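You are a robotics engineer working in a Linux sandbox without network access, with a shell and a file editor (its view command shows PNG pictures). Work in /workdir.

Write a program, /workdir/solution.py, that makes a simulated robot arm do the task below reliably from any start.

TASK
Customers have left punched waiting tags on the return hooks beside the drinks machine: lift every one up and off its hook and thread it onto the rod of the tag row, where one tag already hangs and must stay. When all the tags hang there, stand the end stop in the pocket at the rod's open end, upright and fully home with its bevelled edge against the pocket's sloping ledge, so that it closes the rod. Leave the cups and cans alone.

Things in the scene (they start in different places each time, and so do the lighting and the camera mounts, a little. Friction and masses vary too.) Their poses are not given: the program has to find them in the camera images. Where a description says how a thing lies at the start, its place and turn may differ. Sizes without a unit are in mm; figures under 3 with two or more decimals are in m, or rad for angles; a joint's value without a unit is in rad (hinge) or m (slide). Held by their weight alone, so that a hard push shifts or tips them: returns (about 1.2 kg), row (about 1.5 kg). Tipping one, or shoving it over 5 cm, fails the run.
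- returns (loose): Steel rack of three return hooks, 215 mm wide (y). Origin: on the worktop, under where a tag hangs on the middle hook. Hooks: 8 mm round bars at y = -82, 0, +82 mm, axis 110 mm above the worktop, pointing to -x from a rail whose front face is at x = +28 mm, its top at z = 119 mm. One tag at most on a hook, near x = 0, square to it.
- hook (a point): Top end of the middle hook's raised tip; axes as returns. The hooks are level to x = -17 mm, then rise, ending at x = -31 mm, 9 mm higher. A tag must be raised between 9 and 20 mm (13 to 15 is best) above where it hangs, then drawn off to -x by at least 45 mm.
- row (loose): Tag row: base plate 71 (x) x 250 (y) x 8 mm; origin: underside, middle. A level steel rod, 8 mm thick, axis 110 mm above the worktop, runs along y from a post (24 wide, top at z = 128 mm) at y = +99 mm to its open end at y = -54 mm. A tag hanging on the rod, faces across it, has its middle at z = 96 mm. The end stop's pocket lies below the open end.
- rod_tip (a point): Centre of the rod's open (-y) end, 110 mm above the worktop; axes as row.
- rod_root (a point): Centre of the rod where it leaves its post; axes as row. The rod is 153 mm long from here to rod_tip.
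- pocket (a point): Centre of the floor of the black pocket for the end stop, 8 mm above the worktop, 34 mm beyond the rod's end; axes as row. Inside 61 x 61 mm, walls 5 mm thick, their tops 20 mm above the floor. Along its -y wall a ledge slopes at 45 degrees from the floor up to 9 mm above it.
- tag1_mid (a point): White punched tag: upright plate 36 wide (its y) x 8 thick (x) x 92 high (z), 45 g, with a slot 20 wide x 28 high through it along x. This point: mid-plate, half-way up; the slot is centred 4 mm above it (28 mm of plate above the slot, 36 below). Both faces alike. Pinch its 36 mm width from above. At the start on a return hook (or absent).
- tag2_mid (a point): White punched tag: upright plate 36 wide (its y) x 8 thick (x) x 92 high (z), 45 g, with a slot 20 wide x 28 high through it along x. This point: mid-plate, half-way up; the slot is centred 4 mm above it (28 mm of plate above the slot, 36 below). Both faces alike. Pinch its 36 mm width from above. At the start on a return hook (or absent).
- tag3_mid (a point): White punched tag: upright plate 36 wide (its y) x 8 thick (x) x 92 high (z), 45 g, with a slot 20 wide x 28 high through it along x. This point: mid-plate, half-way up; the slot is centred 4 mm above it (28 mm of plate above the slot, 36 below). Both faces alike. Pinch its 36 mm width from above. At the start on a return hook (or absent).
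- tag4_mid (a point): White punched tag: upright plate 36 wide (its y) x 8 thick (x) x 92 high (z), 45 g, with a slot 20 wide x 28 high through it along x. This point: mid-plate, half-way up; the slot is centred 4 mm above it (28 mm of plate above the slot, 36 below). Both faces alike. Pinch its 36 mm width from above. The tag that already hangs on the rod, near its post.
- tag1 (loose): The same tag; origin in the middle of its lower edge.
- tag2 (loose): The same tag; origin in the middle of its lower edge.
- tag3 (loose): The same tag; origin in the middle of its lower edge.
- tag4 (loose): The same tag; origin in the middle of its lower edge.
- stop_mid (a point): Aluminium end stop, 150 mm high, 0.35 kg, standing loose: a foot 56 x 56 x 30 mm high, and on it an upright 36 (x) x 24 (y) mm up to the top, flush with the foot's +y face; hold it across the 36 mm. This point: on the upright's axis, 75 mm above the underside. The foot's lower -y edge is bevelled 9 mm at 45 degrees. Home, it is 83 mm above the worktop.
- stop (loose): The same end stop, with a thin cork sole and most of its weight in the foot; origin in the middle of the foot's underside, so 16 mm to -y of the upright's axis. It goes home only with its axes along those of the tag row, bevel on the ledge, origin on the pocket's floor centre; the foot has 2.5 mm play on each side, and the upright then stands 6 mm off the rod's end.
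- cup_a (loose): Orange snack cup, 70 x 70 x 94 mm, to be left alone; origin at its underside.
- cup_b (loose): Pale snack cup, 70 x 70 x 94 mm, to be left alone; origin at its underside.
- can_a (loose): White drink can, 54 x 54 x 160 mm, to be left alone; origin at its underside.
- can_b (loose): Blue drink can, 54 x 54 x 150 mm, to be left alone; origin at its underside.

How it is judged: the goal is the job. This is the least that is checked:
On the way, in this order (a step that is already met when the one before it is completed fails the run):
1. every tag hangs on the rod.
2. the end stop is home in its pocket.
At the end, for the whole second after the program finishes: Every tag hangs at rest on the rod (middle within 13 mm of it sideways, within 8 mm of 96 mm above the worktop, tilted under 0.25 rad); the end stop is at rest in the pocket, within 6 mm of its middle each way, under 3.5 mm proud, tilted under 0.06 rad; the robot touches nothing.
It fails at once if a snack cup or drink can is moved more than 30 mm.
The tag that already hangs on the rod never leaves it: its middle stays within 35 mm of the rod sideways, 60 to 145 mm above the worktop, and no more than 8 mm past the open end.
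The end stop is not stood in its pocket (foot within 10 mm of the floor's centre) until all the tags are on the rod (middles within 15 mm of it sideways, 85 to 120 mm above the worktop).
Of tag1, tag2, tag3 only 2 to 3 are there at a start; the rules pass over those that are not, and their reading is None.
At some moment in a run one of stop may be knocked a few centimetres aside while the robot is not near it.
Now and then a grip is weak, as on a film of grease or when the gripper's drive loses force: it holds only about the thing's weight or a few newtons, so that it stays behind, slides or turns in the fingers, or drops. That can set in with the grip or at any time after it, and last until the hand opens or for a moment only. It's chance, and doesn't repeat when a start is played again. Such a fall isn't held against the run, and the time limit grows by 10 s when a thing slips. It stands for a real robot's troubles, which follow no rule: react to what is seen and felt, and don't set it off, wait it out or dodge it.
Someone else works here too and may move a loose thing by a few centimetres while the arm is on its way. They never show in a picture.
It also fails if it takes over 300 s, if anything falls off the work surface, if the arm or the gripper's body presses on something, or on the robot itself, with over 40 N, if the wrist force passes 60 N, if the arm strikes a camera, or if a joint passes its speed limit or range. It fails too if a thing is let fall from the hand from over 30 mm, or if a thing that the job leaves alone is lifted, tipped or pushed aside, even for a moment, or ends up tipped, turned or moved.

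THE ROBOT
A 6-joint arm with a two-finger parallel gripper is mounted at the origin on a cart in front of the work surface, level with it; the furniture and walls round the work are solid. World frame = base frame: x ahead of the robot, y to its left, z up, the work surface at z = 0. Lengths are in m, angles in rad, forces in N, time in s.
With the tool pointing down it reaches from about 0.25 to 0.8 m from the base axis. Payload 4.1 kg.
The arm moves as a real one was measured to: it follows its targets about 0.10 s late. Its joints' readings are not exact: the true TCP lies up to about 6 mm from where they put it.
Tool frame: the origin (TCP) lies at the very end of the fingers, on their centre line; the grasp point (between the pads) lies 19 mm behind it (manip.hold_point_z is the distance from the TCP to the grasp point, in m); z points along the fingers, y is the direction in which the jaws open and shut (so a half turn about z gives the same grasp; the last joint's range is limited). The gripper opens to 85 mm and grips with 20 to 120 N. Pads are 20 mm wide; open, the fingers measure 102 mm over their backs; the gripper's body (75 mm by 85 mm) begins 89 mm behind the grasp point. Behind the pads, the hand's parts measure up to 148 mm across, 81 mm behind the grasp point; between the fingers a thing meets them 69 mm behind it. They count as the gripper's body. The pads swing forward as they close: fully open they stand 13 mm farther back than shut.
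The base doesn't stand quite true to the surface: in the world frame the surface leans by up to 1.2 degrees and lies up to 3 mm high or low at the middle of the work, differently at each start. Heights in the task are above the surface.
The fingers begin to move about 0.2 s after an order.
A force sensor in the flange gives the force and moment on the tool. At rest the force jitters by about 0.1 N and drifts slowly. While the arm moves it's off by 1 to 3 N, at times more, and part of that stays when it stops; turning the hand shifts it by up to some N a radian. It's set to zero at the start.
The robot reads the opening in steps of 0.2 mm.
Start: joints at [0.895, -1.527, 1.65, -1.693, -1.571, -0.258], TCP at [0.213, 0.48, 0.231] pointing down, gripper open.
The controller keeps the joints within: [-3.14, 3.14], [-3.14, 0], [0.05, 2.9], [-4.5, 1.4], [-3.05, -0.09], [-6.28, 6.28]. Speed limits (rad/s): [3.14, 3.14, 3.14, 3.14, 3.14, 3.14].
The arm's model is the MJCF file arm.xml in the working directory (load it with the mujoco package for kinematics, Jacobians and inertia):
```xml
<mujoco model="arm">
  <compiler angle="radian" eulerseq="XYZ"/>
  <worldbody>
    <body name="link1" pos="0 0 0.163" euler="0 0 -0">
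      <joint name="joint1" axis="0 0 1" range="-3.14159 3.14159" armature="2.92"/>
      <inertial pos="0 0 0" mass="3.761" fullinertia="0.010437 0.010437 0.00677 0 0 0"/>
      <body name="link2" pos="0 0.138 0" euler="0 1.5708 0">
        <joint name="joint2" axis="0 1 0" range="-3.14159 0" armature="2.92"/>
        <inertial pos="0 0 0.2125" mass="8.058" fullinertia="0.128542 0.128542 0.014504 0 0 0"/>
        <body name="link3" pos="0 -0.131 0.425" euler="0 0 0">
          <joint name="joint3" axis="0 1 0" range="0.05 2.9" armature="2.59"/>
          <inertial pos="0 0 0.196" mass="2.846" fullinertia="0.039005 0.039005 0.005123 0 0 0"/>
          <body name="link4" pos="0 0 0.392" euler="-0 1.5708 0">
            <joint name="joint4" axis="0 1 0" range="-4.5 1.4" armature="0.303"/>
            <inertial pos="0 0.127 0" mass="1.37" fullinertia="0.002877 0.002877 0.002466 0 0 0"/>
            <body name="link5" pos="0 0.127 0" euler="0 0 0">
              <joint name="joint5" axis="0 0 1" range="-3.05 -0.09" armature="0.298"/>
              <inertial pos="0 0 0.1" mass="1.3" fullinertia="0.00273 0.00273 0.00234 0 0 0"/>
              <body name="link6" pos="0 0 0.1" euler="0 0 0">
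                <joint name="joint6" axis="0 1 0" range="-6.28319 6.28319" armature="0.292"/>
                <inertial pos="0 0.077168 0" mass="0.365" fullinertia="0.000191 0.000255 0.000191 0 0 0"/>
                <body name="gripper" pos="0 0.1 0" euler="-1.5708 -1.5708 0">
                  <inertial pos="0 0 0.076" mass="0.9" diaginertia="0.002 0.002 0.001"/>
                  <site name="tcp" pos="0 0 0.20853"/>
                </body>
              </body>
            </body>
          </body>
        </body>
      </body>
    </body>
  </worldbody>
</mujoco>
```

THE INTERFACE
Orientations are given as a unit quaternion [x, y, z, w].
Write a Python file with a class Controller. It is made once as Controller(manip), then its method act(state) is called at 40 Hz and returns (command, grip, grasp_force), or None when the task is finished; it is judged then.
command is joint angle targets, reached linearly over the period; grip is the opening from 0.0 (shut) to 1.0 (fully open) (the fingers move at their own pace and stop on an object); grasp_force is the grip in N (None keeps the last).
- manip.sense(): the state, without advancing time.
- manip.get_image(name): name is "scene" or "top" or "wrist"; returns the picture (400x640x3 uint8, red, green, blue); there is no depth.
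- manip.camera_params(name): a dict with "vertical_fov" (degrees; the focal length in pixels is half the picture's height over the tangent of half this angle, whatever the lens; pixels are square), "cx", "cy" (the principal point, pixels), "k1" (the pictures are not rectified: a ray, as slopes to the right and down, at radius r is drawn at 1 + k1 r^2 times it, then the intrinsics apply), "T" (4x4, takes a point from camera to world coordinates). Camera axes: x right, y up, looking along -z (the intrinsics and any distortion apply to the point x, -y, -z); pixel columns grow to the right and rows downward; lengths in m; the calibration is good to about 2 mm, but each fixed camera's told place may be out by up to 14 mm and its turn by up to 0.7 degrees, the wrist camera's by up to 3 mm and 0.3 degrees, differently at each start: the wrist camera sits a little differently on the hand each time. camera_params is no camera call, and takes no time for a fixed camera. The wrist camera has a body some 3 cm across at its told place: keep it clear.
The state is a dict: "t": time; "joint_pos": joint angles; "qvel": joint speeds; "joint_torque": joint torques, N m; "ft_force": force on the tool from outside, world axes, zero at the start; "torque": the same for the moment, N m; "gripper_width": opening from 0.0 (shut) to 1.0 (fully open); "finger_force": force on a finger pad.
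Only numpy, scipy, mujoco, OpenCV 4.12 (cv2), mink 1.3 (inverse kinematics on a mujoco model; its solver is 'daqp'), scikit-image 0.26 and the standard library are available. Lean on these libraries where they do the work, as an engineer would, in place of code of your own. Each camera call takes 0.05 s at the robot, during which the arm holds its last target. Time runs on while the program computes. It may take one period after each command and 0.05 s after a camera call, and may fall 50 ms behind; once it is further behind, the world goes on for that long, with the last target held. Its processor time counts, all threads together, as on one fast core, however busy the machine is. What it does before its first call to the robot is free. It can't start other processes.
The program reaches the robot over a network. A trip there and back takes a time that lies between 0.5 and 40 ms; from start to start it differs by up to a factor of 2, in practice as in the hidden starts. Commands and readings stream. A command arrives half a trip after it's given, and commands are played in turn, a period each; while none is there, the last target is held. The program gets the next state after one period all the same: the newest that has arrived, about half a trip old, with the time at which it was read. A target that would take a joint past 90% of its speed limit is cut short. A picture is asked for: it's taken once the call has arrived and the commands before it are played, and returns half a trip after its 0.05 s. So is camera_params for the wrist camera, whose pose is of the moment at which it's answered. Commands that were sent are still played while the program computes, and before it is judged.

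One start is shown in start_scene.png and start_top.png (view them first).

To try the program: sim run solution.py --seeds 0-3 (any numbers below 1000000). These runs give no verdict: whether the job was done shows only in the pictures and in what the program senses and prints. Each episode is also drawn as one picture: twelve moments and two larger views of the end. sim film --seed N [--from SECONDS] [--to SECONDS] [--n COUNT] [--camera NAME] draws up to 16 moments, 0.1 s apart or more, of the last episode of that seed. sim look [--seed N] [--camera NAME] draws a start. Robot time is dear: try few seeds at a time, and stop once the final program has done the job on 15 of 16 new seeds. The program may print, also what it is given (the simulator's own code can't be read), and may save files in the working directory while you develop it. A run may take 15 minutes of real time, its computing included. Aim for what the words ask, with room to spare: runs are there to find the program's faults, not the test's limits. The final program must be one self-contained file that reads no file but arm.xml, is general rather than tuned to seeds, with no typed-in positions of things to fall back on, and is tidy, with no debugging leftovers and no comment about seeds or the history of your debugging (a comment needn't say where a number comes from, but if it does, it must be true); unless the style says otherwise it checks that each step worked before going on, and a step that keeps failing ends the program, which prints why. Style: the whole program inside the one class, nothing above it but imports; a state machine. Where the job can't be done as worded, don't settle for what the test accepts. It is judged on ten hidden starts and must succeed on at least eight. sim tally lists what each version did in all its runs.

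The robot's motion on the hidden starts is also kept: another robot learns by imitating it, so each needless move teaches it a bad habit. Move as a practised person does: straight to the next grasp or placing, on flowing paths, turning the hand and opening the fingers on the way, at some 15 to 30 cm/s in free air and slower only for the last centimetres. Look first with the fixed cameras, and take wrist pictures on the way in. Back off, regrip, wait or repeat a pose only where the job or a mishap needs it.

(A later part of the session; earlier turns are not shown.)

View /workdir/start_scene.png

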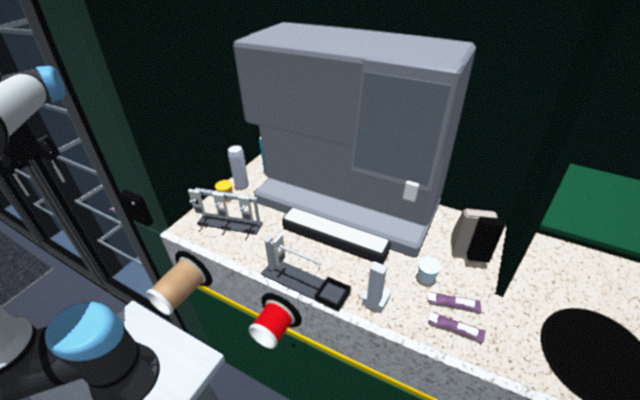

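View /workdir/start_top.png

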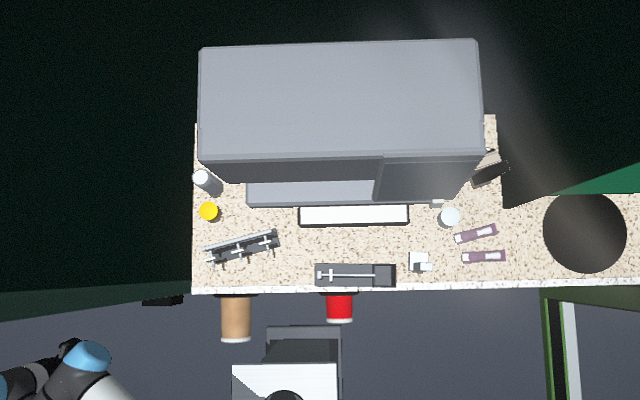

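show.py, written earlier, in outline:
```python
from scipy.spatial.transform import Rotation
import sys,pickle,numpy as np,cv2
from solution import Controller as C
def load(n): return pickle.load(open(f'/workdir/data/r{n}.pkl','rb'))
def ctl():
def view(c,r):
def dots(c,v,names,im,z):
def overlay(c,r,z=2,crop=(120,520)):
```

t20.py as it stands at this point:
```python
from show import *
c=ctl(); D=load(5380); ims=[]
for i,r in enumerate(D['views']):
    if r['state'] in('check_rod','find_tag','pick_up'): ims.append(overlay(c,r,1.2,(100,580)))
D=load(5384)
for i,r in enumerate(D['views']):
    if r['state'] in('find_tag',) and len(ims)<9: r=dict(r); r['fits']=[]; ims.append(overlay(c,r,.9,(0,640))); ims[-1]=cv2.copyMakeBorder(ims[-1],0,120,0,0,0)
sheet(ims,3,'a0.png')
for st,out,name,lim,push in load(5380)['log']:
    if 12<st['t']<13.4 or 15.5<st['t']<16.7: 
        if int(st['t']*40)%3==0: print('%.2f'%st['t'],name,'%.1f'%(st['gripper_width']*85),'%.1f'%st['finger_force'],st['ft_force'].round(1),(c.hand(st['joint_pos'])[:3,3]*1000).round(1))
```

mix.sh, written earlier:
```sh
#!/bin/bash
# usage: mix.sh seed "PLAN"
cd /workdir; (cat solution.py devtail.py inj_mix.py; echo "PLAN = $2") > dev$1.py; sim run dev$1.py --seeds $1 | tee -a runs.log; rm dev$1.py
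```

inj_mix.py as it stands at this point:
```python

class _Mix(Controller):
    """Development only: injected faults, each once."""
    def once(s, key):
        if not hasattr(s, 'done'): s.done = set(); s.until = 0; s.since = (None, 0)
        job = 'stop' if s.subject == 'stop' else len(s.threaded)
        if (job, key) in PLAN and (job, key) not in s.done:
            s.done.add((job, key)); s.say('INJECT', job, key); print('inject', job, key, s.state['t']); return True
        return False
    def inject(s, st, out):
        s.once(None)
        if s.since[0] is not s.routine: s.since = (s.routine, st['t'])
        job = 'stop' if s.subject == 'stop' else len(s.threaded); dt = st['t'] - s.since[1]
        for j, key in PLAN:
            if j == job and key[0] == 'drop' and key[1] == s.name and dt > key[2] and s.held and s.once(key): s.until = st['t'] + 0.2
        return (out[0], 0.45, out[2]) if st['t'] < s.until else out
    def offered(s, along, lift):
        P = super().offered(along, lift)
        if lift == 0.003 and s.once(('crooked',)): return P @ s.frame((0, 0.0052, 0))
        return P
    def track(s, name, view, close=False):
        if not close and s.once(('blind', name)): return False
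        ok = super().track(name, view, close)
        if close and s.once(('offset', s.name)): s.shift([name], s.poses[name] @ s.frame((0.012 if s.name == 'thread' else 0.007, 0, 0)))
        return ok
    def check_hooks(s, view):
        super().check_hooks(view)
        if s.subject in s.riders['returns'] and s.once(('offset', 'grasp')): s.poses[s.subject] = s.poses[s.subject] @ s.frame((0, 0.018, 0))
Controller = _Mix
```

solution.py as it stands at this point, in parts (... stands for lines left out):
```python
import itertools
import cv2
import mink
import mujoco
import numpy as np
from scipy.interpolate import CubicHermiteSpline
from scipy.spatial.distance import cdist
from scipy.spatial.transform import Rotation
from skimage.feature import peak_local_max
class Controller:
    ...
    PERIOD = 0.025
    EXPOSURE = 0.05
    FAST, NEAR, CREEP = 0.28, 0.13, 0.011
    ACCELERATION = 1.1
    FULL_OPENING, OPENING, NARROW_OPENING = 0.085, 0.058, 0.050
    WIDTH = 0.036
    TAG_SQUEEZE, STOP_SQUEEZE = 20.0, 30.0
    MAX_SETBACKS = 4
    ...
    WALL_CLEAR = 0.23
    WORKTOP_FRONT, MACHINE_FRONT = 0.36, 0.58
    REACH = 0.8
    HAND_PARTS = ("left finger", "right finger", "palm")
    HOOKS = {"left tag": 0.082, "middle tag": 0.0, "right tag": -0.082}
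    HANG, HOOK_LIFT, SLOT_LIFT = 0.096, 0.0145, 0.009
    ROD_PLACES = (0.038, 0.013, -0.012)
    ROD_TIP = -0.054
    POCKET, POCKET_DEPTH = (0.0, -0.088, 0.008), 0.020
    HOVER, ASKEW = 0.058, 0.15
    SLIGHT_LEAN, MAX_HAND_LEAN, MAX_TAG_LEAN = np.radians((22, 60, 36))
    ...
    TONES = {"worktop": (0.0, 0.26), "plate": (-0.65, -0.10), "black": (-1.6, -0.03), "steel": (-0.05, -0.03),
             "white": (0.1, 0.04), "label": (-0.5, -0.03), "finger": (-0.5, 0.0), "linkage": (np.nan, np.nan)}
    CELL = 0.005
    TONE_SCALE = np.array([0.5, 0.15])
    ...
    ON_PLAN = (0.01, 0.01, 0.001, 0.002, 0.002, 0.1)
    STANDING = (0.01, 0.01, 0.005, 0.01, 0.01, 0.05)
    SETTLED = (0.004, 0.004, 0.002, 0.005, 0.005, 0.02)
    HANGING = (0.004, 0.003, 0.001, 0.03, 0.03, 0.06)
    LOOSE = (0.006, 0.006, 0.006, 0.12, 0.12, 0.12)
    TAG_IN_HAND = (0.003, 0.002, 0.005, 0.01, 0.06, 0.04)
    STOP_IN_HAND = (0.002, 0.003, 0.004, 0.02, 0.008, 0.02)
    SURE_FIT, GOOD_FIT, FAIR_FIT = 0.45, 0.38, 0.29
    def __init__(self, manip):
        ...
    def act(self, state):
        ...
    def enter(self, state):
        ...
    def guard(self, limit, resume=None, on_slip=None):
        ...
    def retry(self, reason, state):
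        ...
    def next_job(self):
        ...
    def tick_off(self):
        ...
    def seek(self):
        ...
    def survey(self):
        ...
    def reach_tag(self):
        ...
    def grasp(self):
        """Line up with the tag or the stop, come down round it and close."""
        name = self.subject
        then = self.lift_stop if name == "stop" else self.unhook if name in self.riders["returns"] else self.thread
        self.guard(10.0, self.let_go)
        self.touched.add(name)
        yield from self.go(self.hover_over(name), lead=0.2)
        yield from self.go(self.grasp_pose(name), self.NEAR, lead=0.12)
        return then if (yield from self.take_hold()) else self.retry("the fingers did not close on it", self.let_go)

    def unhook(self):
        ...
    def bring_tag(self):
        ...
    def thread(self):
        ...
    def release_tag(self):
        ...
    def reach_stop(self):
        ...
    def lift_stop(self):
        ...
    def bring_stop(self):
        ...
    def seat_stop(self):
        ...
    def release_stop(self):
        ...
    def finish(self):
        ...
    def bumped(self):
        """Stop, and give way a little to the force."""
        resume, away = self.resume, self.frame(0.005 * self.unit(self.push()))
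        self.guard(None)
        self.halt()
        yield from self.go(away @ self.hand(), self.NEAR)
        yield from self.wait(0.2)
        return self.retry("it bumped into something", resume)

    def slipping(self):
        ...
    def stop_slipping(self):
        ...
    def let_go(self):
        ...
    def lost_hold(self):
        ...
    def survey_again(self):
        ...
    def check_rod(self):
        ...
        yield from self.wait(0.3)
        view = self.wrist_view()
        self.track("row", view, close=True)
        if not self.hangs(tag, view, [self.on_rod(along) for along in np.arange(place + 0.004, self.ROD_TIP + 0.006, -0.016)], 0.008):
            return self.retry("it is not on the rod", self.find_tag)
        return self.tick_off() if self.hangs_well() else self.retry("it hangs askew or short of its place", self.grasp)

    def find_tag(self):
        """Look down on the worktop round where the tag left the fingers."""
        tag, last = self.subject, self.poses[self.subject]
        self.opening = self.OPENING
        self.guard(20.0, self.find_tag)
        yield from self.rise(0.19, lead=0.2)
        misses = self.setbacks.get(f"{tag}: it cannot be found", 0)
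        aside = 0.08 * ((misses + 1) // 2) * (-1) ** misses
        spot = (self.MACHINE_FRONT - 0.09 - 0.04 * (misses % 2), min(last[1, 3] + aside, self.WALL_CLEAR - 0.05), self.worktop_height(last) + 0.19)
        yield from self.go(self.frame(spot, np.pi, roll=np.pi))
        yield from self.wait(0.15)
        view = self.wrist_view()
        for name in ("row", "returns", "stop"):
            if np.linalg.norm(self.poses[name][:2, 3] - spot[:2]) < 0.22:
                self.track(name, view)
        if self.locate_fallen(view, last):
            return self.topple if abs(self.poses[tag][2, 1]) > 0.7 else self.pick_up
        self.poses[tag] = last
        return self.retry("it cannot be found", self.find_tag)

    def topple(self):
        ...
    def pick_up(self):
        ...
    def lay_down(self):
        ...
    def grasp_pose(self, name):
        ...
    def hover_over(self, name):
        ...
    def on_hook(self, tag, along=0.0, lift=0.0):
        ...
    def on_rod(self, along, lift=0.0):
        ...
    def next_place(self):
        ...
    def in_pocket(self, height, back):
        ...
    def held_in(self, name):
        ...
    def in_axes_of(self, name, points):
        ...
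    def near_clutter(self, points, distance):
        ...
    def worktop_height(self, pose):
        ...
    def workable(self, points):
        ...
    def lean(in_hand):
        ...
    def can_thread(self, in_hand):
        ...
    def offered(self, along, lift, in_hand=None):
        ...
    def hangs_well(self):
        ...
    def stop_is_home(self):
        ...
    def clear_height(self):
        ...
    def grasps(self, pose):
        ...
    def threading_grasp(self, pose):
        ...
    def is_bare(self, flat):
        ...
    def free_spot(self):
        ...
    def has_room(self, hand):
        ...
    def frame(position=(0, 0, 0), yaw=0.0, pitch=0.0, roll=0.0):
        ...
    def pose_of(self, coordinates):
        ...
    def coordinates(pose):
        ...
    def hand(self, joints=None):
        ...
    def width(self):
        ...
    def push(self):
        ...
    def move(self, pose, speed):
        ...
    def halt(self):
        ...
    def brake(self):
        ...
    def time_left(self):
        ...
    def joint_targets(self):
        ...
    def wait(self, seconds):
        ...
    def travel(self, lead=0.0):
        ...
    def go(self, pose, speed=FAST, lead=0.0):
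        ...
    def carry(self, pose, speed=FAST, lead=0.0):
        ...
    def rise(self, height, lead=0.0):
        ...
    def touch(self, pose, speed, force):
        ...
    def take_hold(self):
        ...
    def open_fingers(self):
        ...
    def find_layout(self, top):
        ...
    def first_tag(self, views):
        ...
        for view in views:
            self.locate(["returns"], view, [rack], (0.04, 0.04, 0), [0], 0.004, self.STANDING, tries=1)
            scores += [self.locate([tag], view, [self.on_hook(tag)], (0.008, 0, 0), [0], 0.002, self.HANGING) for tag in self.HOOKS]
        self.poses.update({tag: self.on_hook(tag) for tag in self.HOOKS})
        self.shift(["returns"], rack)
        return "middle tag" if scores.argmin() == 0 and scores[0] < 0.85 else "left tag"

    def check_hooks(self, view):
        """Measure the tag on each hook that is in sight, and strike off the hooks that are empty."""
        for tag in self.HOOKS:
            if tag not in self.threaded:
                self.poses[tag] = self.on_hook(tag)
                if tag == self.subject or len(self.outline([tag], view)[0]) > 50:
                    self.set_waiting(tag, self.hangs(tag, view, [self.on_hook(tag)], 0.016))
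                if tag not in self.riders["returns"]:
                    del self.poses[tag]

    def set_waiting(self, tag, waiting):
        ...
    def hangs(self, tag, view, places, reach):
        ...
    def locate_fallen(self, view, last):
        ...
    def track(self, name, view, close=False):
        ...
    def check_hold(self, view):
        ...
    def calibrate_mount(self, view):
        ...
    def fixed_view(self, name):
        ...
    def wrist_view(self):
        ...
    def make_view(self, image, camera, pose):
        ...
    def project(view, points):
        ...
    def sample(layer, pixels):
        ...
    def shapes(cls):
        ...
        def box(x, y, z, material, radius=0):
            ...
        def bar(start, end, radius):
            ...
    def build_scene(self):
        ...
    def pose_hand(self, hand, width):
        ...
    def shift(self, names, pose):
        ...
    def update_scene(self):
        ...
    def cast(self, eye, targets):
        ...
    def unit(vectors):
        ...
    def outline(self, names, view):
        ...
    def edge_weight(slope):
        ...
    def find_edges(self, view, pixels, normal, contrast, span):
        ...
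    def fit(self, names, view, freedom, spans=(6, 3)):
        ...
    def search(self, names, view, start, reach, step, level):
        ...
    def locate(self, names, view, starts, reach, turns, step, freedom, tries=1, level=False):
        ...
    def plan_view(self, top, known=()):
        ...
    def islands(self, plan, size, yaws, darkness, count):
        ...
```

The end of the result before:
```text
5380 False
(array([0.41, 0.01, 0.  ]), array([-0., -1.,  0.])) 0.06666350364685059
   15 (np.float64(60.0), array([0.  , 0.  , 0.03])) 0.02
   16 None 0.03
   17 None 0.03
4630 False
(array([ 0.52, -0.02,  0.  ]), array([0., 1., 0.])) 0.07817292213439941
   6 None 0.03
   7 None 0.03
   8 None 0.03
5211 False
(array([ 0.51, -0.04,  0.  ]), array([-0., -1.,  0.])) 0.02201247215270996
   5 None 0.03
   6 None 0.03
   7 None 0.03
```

```bash
cd /workdir && ./mix.sh 28 "[(0,('crooked',)),(1,('drop','bring_tag',1.0)),('stop',('drop','seat_stop',0.1))]" > o1 &
cd /workdir; ./mix.sh 33 "[(0,('drop','bring_tag',1.2)),('stop',('drop','bring_stop',1.0))]" > o3 &
cd /workdir; ./mix.sh 32 "[(0,('drop','bring_tag',0.87))]" > o2 &
cd /workdir; ./mix.sh 34 "[(1,('drop','bring_tag',0.3))]" > o4 &
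wait; cd /workdir; for f in o1 o3 o2 o4; do grep -v "  v[0-9]* \|>>\|INJECT" $f; done
```

```text
seed 28: stopped at 16.67 s: the force at the wrist passed 60 N (16.67 s, 0.76 s of it while the program computed)
  peaks (forces smoothed over 0.04 s; joint_speed as a share of its limit): {'wrist_N': 60.69, 'joint_speed': 0.73}
  printed:
    5.0 s, middle tag: it is slipping on the hook
    inject 0 ('crooked',) 12.1
    13.7 s, middle tag: it hangs askew or short of its place
    16.0 s, middle tag: it bumped into something
seed 28 drawn, picture: /workdir/pics/film_54_28.png
1 run
seed 33: ran (17.32 s, 4.51 s of it while the program computed)
  peaks (forces smoothed over 0.04 s; joint_speed as a share of its limit): {'wrist_N': 1.77, 'joint_speed': 0.74}; upsets: ['stop knocked at 12.1 s']
  printed:
    inject 0 ('drop', 'bring_tag', 1.2) 6.9333
    7.3 s, left tag: it cannot be made out in the fingers
    7.6 s, left tag: it fell from the fingers
    9.7 s, left tag: there is no room to grasp it
    11.4 s, left tag: there is no room to grasp it
    12.7 s, left tag: there is no room to grasp it
    13.9 s, left tag: there is no room to grasp it
    Giving up after 5 times, left tag: there is no room to grasp it
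    saved /workdir/data/r5573.pkl
seed 33 drawn, picture: /workdir/pics/film_56_33.png
1 run
seed 32: ran (37.19 s, 21.07 s of it while the program computed)
  peaks (forces smoothed over 0.04 s; joint_speed as a share of its limit): {'wrist_N': 1.81, 'joint_speed': 0.73}; upsets: ['stop knocked at 26.8 s']
  printed:
    inject 0 ('drop', 'bring_tag', 0.87) 6.625
    7.4 s, left tag: it fell from the fingers
    9.3 s, left tag: it cannot be found
    14.5 s, left tag: it cannot be found
    19.8 s, left tag: it cannot be found
    25.3 s, left tag: it cannot be found
    Giving up after 5 times, left tag: it cannot be found
    saved /workdir/data/r5577.pkl
seed 32 drawn, picture: /workdir/pics/film_57_32.png
1 run
seed 34: ran (23.86 s, 4.1 s of it while the program computed)
  peaks (forces smoothed over 0.04 s; joint_speed as a share of its limit): {'wrist_N': 1.77, 'joint_speed': 0.76}
  printed:
    inject 1 ('drop', 'bring_tag', 0.3) 14.0167
    14.9 s, right tag: it fell from the fingers
    16.3 s, right tag: there is no room to grasp it
    18.2 s, right tag: there is no room to grasp it
    19.3 s, right tag: there is no room to grasp it
    20.4 s, right tag: there is no room to grasp it
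    Giving up after 5 times, right tag: there is no room to grasp it
    saved /workdir/data/r5572.pkl
seed 34 drawn, picture: /workdir/pics/film_55_34.png
1 run
```

```bash
cd /workdir && tail -32 o1 | cut -c1-130; cat > t20.py <<'E'
from show import *
c=ctl(); ims=[]
for n in map(int,sys.argv[1:]):
    D=load(n); k=0
    for i,r in enumerate(D['views']):
        if r['state'] in('find_tag',) and k<2: k+=1; ims.append(overlay(c,r,1.2,(0,640))); print(n,i,r['fits'][-1][2],r['fits'][-1][1][r['subject']][:3,3])
sheet(ims,2,'a0.png')
E
python3 t20.py 5573 5577 5572; sim film --seed 28 --from 14.6 --to 16.7 --n 12 --camera scene
```

View /workdir/a0.png

```text
    10.24    v7 middle tag score 0.57 hand [-0.2 -0.2 -2.4] [179.8 -0.3 0.4] 4 ms
    10.24    v7 middle tag score 0.58 hand [0.2 -0.0 -1.3] [179.7 -0.5 0.5] 28 ms
    11.13 >> thread middle tag
    11.25    v8 row score 0.76 world [444.9 -190.2 -0.7] [10.2 -0.5 -0.3] 12 ms
    11.25    v8 middle tag score 0.61 hand [-0.2 -0.2 -3.1] [-179.9 0.2 0.4] 4 ms
    11.25    v8 middle tag score 0.61 hand [0.1 -0.1 -2.2] [179.9 0.1 0.6] 28 ms
    12.10 INJECT 0 ('crooked',)
    inject 0 ('crooked',) 12.1
    12.22 >> release_tag middle tag
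    12.68    v9 middle tag score 0.17 row [-2.6 50.3 96.2] [-88.8 -2.2 1.2] 9 ms
    12.68    v9 middle tag score 0.50 row [-1.3 37.9 96.4] [-90.1 -0.2 -19.0] 25 ms
    12.68 >> check_rod middle tag
    13.72    v10 row score 0.69 world [444.6 -190.3 0.1] [10.1 -0.5 -0.3] 12 ms
    13.72    v10 middle tag score 0.18 returns [-84.5 -364.7 96.4] [-85.8 -1.2 -1.3] 16 ms
    13.72    v10 middle tag score 0.55 returns [-87.1 -293.1 95.8] [-85.3 -0.0 -20.9] 105 ms
    13.7 s, middle tag: it hangs askew or short of its place
    13.72 >> grasp middle tag
    15.21 >> thread middle tag
    15.32    v11 row score 0.63 world [444.3 -190.8 1.4] [10.1 -0.8 -0.5] 8 ms
    15.32    v11 middle tag score 0.38 hand [-0.8 0.1 -3.7] [-179.9 -0.8 0.1] 4 ms
    15.32    v11 middle tag score 0.37 hand [-1.0 0.0 -4.0] [-179.7 -0.7 -0.0] 24 ms
    15.32    v11 middle tag score 0.37 hand [-1.0 0.0 -4.0] [-179.7 -0.7 -0.0] 68 ms
    15.65 >> bumped middle tag
    16.0 s, middle tag: it bumped into something
    16.02 >> thread middle tag
    16.13    v12 row score 0.64 world [445.8 -191.0 0.9] [9.8 -0.8 -0.6] 12 ms
    16.13    v12 middle tag score 0.45 hand [-0.2 0.5 -2.9] [-179.8 -0.5 0.0] 0 ms
    16.13    v12 middle tag score 0.45 hand [-0.2 0.5 -2.9] [-179.8 -0.5 0.0] 20 ms
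    16.13    v12 middle tag score 0.45 hand [-0.2 0.5 -2.9] [-179.8 -0.5 0.0] 74 ms
    16.43 >> bumped middle tag
seed 28 drawn, picture: /workdir/pics/film_54_28.png
1 run
5573 6 0.4879283178850737 [0.55 0.13 0.  ]
5573 7 0.5415890003471602 [0.55 0.13 0.  ]
5577 5 0.3352439225621562 [ 0.42 -0.07  0.04]
5577 6 0.2529255380002879 [ 0.41 -0.02  0.05]
5572 10 0.5982053536202828 [ 0.45  0.08 -0.  ]
5572 11 0.5985306562466866 [ 0.45  0.07 -0.  ]
picture: /workdir/pics/part_2_28.png
```

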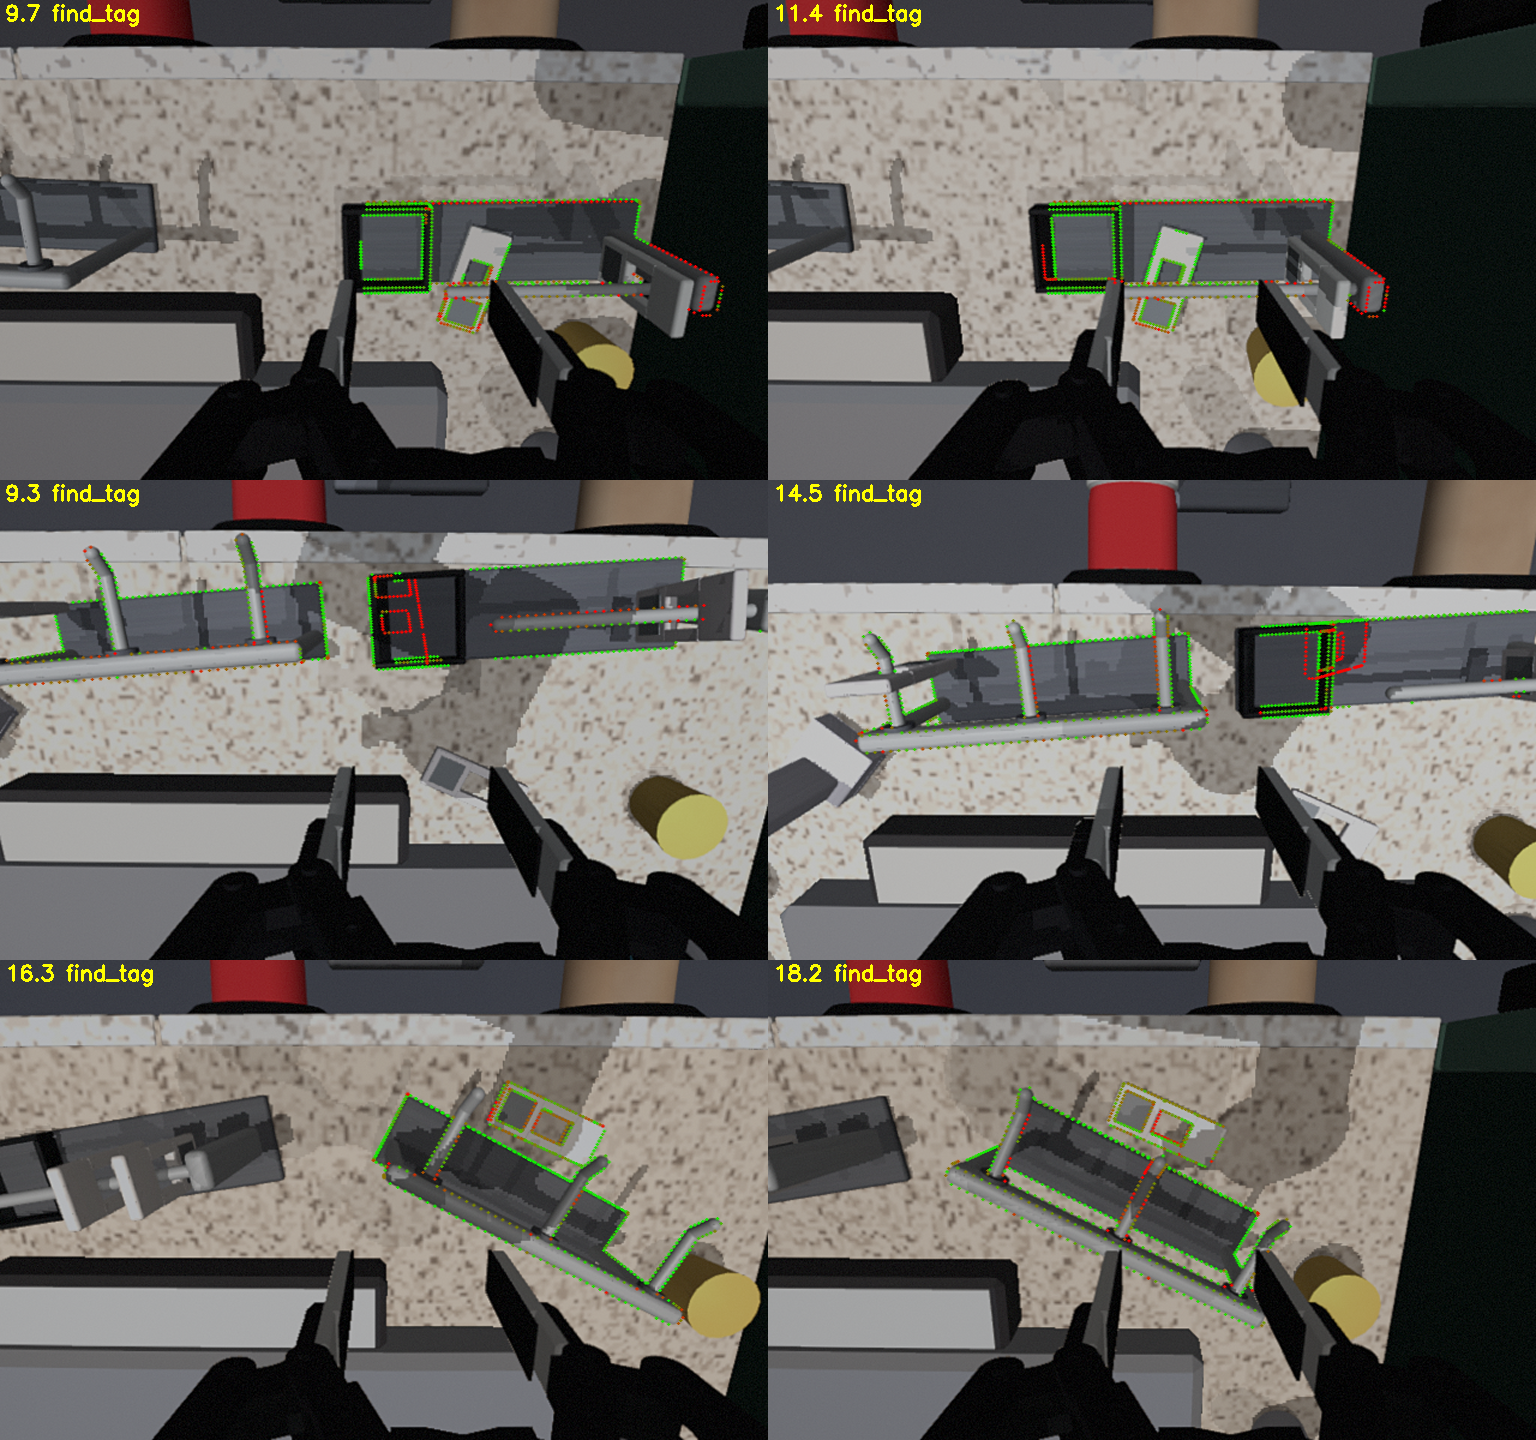

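```bash
cd /workdir && python3 - <<'E'
s=open('solution.py').read()
def rep(a,b,n=1):
    global s
    assert s.count(a)==n,(a,s.count(a))
    s=s.replace(a,b)
rep('''self.unhook if name in self.riders["returns"] else self.thread''','''self.unhook if name in self.riders["returns"] else self.straighten''')
rep('''    def find_tag(self):''','''    def straighten(self):
        """Raise a tag taken again on the rod and set it upright."""
        yield from self.carry(self.offered(self.held_in("row")[1, 3], self.SLOT_LIFT), self.NEAR)
        return self.thread

    def find_tag(self):''')
rep('''        """Stop, and give way a little to the force."""
        resume, away = self.resume, self.frame(0.005 * self.unit(self.push()))
''','''        """Stop, and give way a little to the force, though never downwards."""
        resume, away = self.resume, self.frame(0.005 * np.maximum(self.unit(self.push()), (-1, -1, 0)))
''')
open('solution.py','w').write(s)
s=open('inj_mix.py').read()
rep('''    def check_hooks''','''    def bring_tag(s):
        if s.once(('edge',)):
            yield from s.rise(0.22)
            P = s.poses['row'] @ s.frame((0.085, -0.06, 0.049), 0.0, roll=0.72)
            yield from s.carry(s.frame((0, 0, 0.17)) @ P); yield from s.carry(P, 0.13); yield from s.wait(0.2)
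            s.OPENING = 0.085; yield from s.open_fingers(); del s.OPENING
            yield from s.wait(0.5)
            yield from s.go(s.hand() @ s.frame((0, 0, -0.05)), 0.1)
            return s.find_tag
        return (yield from super().bring_tag())
    def check_hooks''')
open('inj_mix.py','w').write(s)
E
./mix.sh 28 "[(0,('crooked',)),('stop',('drop','seat_stop',0.1))]" > o1 &
cd /workdir; ./mix.sh 32 "[(0,('edge',)),('stop',('drop','bring_stop',1.3))]" > o2 &
wait; cd /workdir; for f in o1 o2; do grep -v "  v[0-9]* \|>>\|INJECT" $f; done
```

```text
seed 28: ran (38.25 s, 0.67 s of it while the program computed)
  peaks (forces smoothed over 0.04 s; joint_speed as a share of its limit): {'wrist_N': 15.14, 'joint_speed': 0.73}
  printed:
    inject 0 ('crooked',) 9.4
    11.0 s, middle tag: it hangs askew or short of its place
    inject stop ('drop', 'seat_stop', 0.1) 34.7583
    35.4 s, stop: the grip weakened
    Done at 36.7 s: 3 tags threaded and the stop is home.
    saved /workdir/data/r5726.pkl
seed 28 drawn, picture: /workdir/pics/film_59_28.png
1 run
seed 32: ran (22.42 s, 2.66 s of it while the program computed)
  peaks (forces smoothed over 0.04 s; joint_speed as a share of its limit): {'wrist_N': 9.64, 'joint_speed': 0.73}
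  printed:
    Traceback (most recent call last):
      File "/workdir/dev32.py", line 1184, in act
        out = _Base.act(s, st)
      File "/workdir/dev32.py", line 97, in act
        next(self.routine)
        ~~~~^^^^^^^^^^^^^^
      File "/workdir/dev32.py", line 454, in pick_up
        grasp = self.threading_grasp(self.poses[tag]) or next(self.grasps(self.poses[tag]), None)
                ~~~~~~~~~~~~~~~~~~~~^^^^^^^^^^^^^^^^^
      File "/workdir/dev32.py", line 607, in threading_grasp
        return next(((hand, tag) for hand, tag in self.grasps(pose) if self.can_thread(np.linalg.inv(hand) @ tag)), None)
      File "/workdir/dev32.py", line 607, in <genexpr>
        return next(((hand, tag) for hand, tag in self.grasps(pose) if self.can_thread(np.linalg.inv(hand) @ tag)), None)
                                                                       ~~~~~~~~~~~~~~~^^^^^^^^^^^^^^^^^^^^^^^^^^^
      File "/workdir/dev32.py", line 558, in can_thread
        return all(self.has_room(self.offered(along, self.SLOT_LIFT, in_hand) @ np.linalg.inv(in_hand))
      File "/workdir/dev32.py", line 558, in <genexpr>
        return all(self.has_room(self.offered(along, self.SLOT_LIFT, in_hand) @ np.linalg.inv(in_hand))
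                                 ~~~~~~~~~~~~^^^^^^^^^^^^^^^^^^^^^^^^^^^^^^^^
    TypeError: _Mix.offered() takes 3 positional arguments but 4 were given
    inject 0 ('edge',) 5.725
    17.4 s, left tag: pushed over to lie flat
    Traceback (most recent call last):
      File "/workdir/dev32.py", line 1184, in act
        out = _Base.act(s, st)
      File "/workdir/dev32.py", line 97, in act
        next(self.routine)
        ~~~~^^^^^^^^^^^^^^
      File "/workdir/dev32.py", line 454, in pick_up
        grasp = self.threading_grasp(self.poses[tag]) or next(self.grasps(self.poses[tag]), None)
                ~~~~~~~~~~~~~~~~~~~~^^^^^^^^^^^^^^^^^
      File "/workdir/dev32.py", line 607, in threading_grasp
        return next(((hand, tag) for hand, tag in self.grasps(pose) if self.can_thread(np.linalg.inv(hand) @ tag)), None)
      File "/workdir/dev32.py", line 607, in <genexpr>
        return next(((hand, tag) for hand, tag in self.grasps(pose) if self.can_thread(np.linalg.inv(hand) @ tag)), None)
                                                                       ~~~~~~~~~~~~~~~^^^^^^^^^^^^^^^^^^^^^^^^^^^
      File "/workdir/dev32.py", line 558, in can_thread
        return all(self.has_room(self.offered(along, self.SLOT_LIFT, in_hand) @ np.linalg.inv(in_hand))
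      File "/workdir/dev32.py", line 558, in <genexpr>
        return all(self.has_room(self.offered(along, self.SLOT_LIFT, in_hand) @ np.linalg.inv(in_hand))
                                 ~~~~~~~~~~~~^^^^^^^^^^^^^^^^^^^^^^^^^^^^^^^^
    TypeError: _Mix.offered() takes 3 positional arguments but 4 were given
    
    saved /workdir/data/r5725.pkl
seed 32 drawn, picture: /workdir/pics/film_58_32.png
1 run
```

```bash
cd /workdir && sed -i 's/def offered(s, along, lift):/def offered(s, along, lift, *a):/; s/super().offered(along, lift)/super().offered(along, lift, *a)/' inj_mix.py; ./mix.sh 32 "[(0,('edge',)),('stop',('drop','bring_stop',1.3))]" > o2 &
cd /workdir; cat > prof.py <<'E'
from show import *
c=ctl(); L=load(sys.argv[1])['log']; t=np.array([l[0]['t'] for l in L]); P=np.array([c.hand(l[0]['joint_pos'])[:3,3] for l in L]); w=np.array([l[0]['gripper_width'] for l in L])
v=np.linalg.norm(P[2:]-P[:-2],axis=1)/np.maximum(t[2:]-t[:-2],1e-3); im=np.full((900,1800,3),255,np.uint8); X=lambda t:(t*1780/L[-1][0]['t']+10)
def line(x,y,col): cv2.polylines(im,[np.c_[x,y].astype(np.int32)],False,col,1,cv2.LINE_AA)
for s in (0,.1,.2,.3): line(np.array([0,1800]),np.array([400-s*1000]*2),(220,220,220))
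line(X(t[1:-1]),400-v*1000,(0,0,200)); line(X(t),400-w*100,(0,150,0)); line(X(t),400-P[:,2]*1000,(200,0,0))
for i in range(1,len(L)):
    if L[i][2]!=L[i-1][2]: cv2.putText(im,L[i][2][:8],(int(X(t[i])),20+15*(i%3)),0,.4,(0,0,0),1); line(np.array([X(t[i])]*2),np.array([50,400]),(200,200,200))
line(900-P[:,1]*1600,890-P[:,2]*1600,(200,0,0)); cv2.imwrite('a0.png',im); print('still %.1f of %.1f s'%((v<.01).mean()*t[-1],t[-1]))
E
python3 prof.py 5726; wait; grep -v "  v[0-9]* \|>>\|INJECT" o2
```

View /workdir/a0.png

```text
still 6.4 of 36.7 s
seed 32: stopped at 30.51 s: the arm or the gripper's body pressed on something with over 40 N (arm wrist2 on coffee_machine_1_c1) (30.51 s, 4.44 s of it while the program computed)
  peaks (forces smoothed over 0.04 s; joint_speed as a share of its limit): {'wrist_N': 23.93, 'joint_speed': 0.73}; upsets: ['stop knocked at 26.8 s']
  printed:
    inject 0 ('edge',) 5.75
    12.7 s, left tag: there is no room to push it over
    19.8 s, left tag: pushed over to lie flat
seed 32 drawn, picture: /workdir/pics/film_60_32.png
1 run
```

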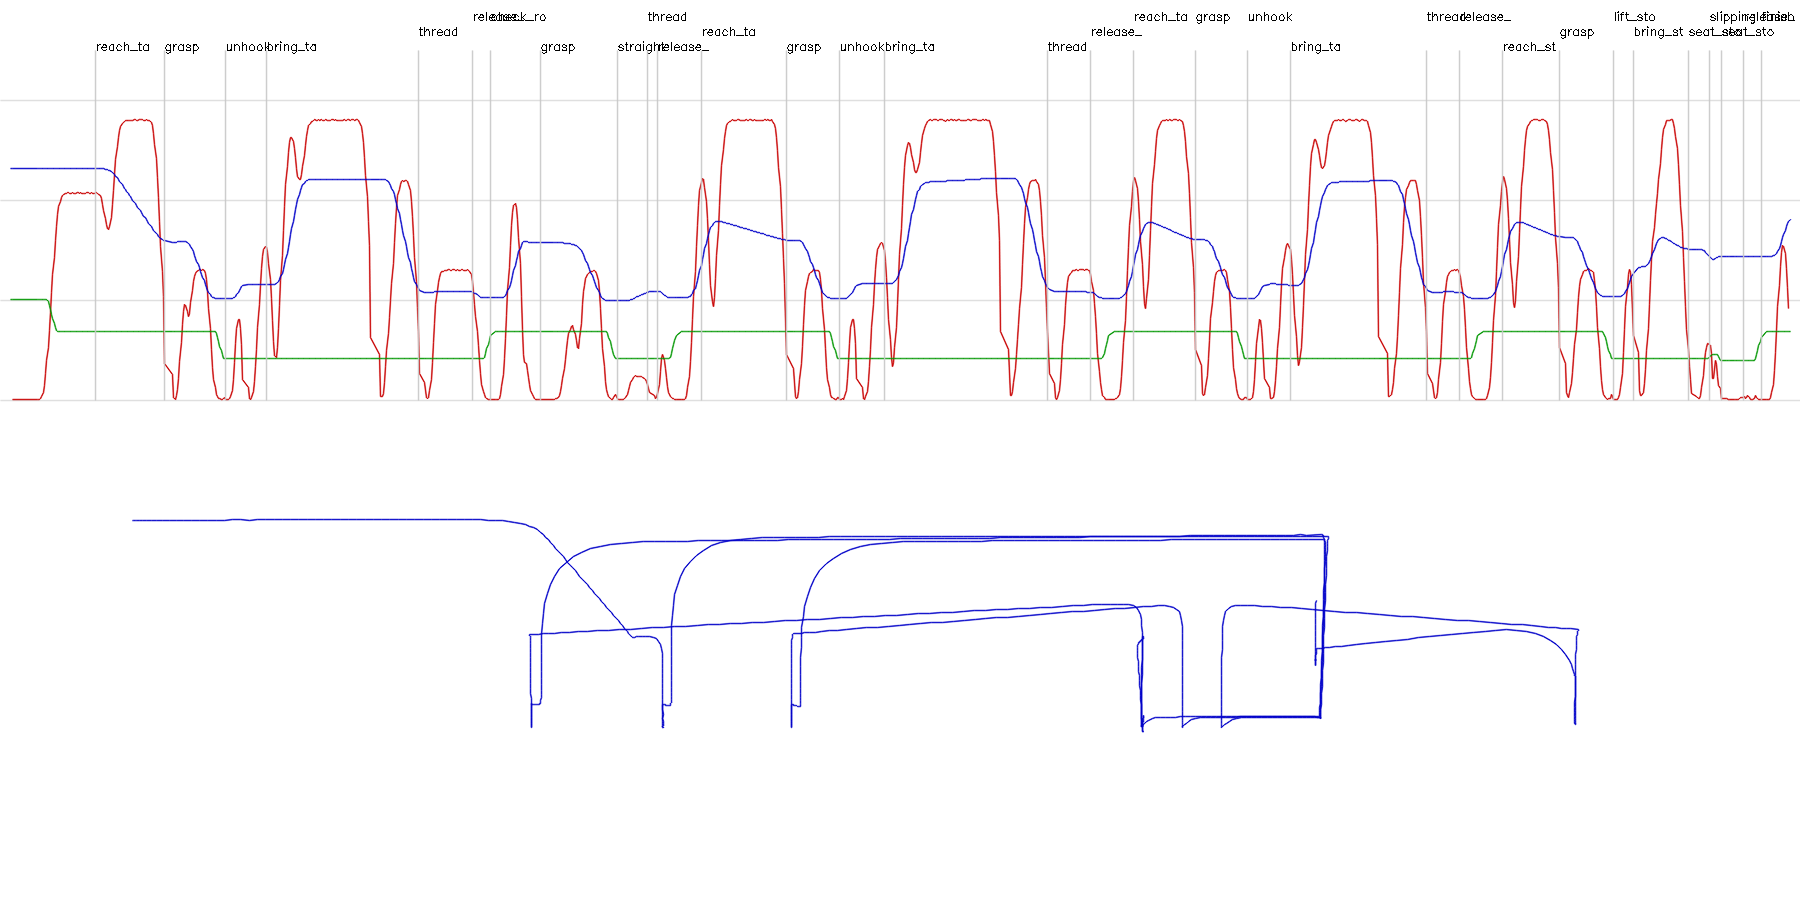

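```bash
cd /workdir && tail -32 o2 | cut -c1-140; sim film --seed 32 --from 26.5 --to 30.5 --n 12 --camera scene
```

View /workdir/pics/film_60_32.png

```text
    5.75 >> bring_tag left tag
    5.75 INJECT 0 ('edge',)
    inject 0 ('edge',) 5.75
    11.10 >> find_tag left tag
    12.73    v5 row score 0.77 world [421.9 36.3 0.5] [3.6 0.1 -1.0] 36 ms
    12.73    v5 left tag score 0.19 row [-22.0 -209.8 1.7] [57.0 -88.6 29.7] 628 ms
    12.73    v5 left tag score 0.34 row [75.9 -64.2 50.4] [-1.7 -12.4 2.7] 152 ms
    12.73    v5 left tag score 0.53 row [86.9 -87.5 14.8] [0.1 -1.4 91.7] 588 ms
    12.73 >> topple left tag
    12.7 s, left tag: there is no room to push it over
    12.73 >> find_tag left tag
    14.94    v6 row score 0.73 world [421.9 36.6 -0.1] [3.6 0.2 -1.1] 28 ms
    14.94    v6 returns score 0.70 world [415.7 -234.3 3.9] [4.2 -0.8 -0.7] 28 ms
    14.94    v6 left tag score 0.22 row [17.0 3.2 7.7] [-127.9 -88.7 -142.2] 604 ms
    14.94    v6 left tag score 0.34 row [76.6 -67.8 48.3] [0.1 -12.6 4.5] 148 ms
    14.94    v6 left tag score 0.50 row [86.8 -88.6 16.0] [0.4 -1.4 91.9] 584 ms
    14.94 >> topple left tag
    19.8 s, left tag: pushed over to lie flat
    19.76 >> find_tag left tag
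    22.18    v7 row score 0.20 world [395.7 40.4 -0.9] [3.0 0.3 -1.1] 32 ms
    22.18    v7 row score 0.72 world [407.0 40.4 -0.2] [-5.6 0.0 -1.0] 260 ms
    22.18    v7 returns score 0.70 world [415.7 -234.1 3.9] [4.1 -0.7 -0.7] 24 ms
    22.18    v7 left tag score 0.50 row [93.7 -79.1 -0.7] [-147.1 -83.9 -113.8] 627 ms
    22.18 >> pick_up left tag
    25.32    v8 left tag score 0.54 row [92.0 -72.9 -7.5] [-138.3 -83.7 -123.2] 12 ms
    26.16    v9 left tag score 0.49 row [92.0 -73.5 -3.9] [-135.9 -84.7 -125.4] 12 ms
    28.59    v10 left tag score 0.34 hand [-27.8 -0.4 -5.7] [120.4 -87.7 59.8] 4 ms
    28.59    v10 left tag score 0.36 hand [-24.5 0.0 -0.3] [149.9 -85.9 30.1] 24 ms
    28.59    v10 left tag score 0.36 hand [-22.3 0.5 3.6] [163.1 -84.1 16.8] 68 ms
    28.59 >> bring_tag left tag
seed 32 drawn, picture: /workdir/pics/film_60_32.png
1 run
picture: /workdir/pics/part_3_32.png
```

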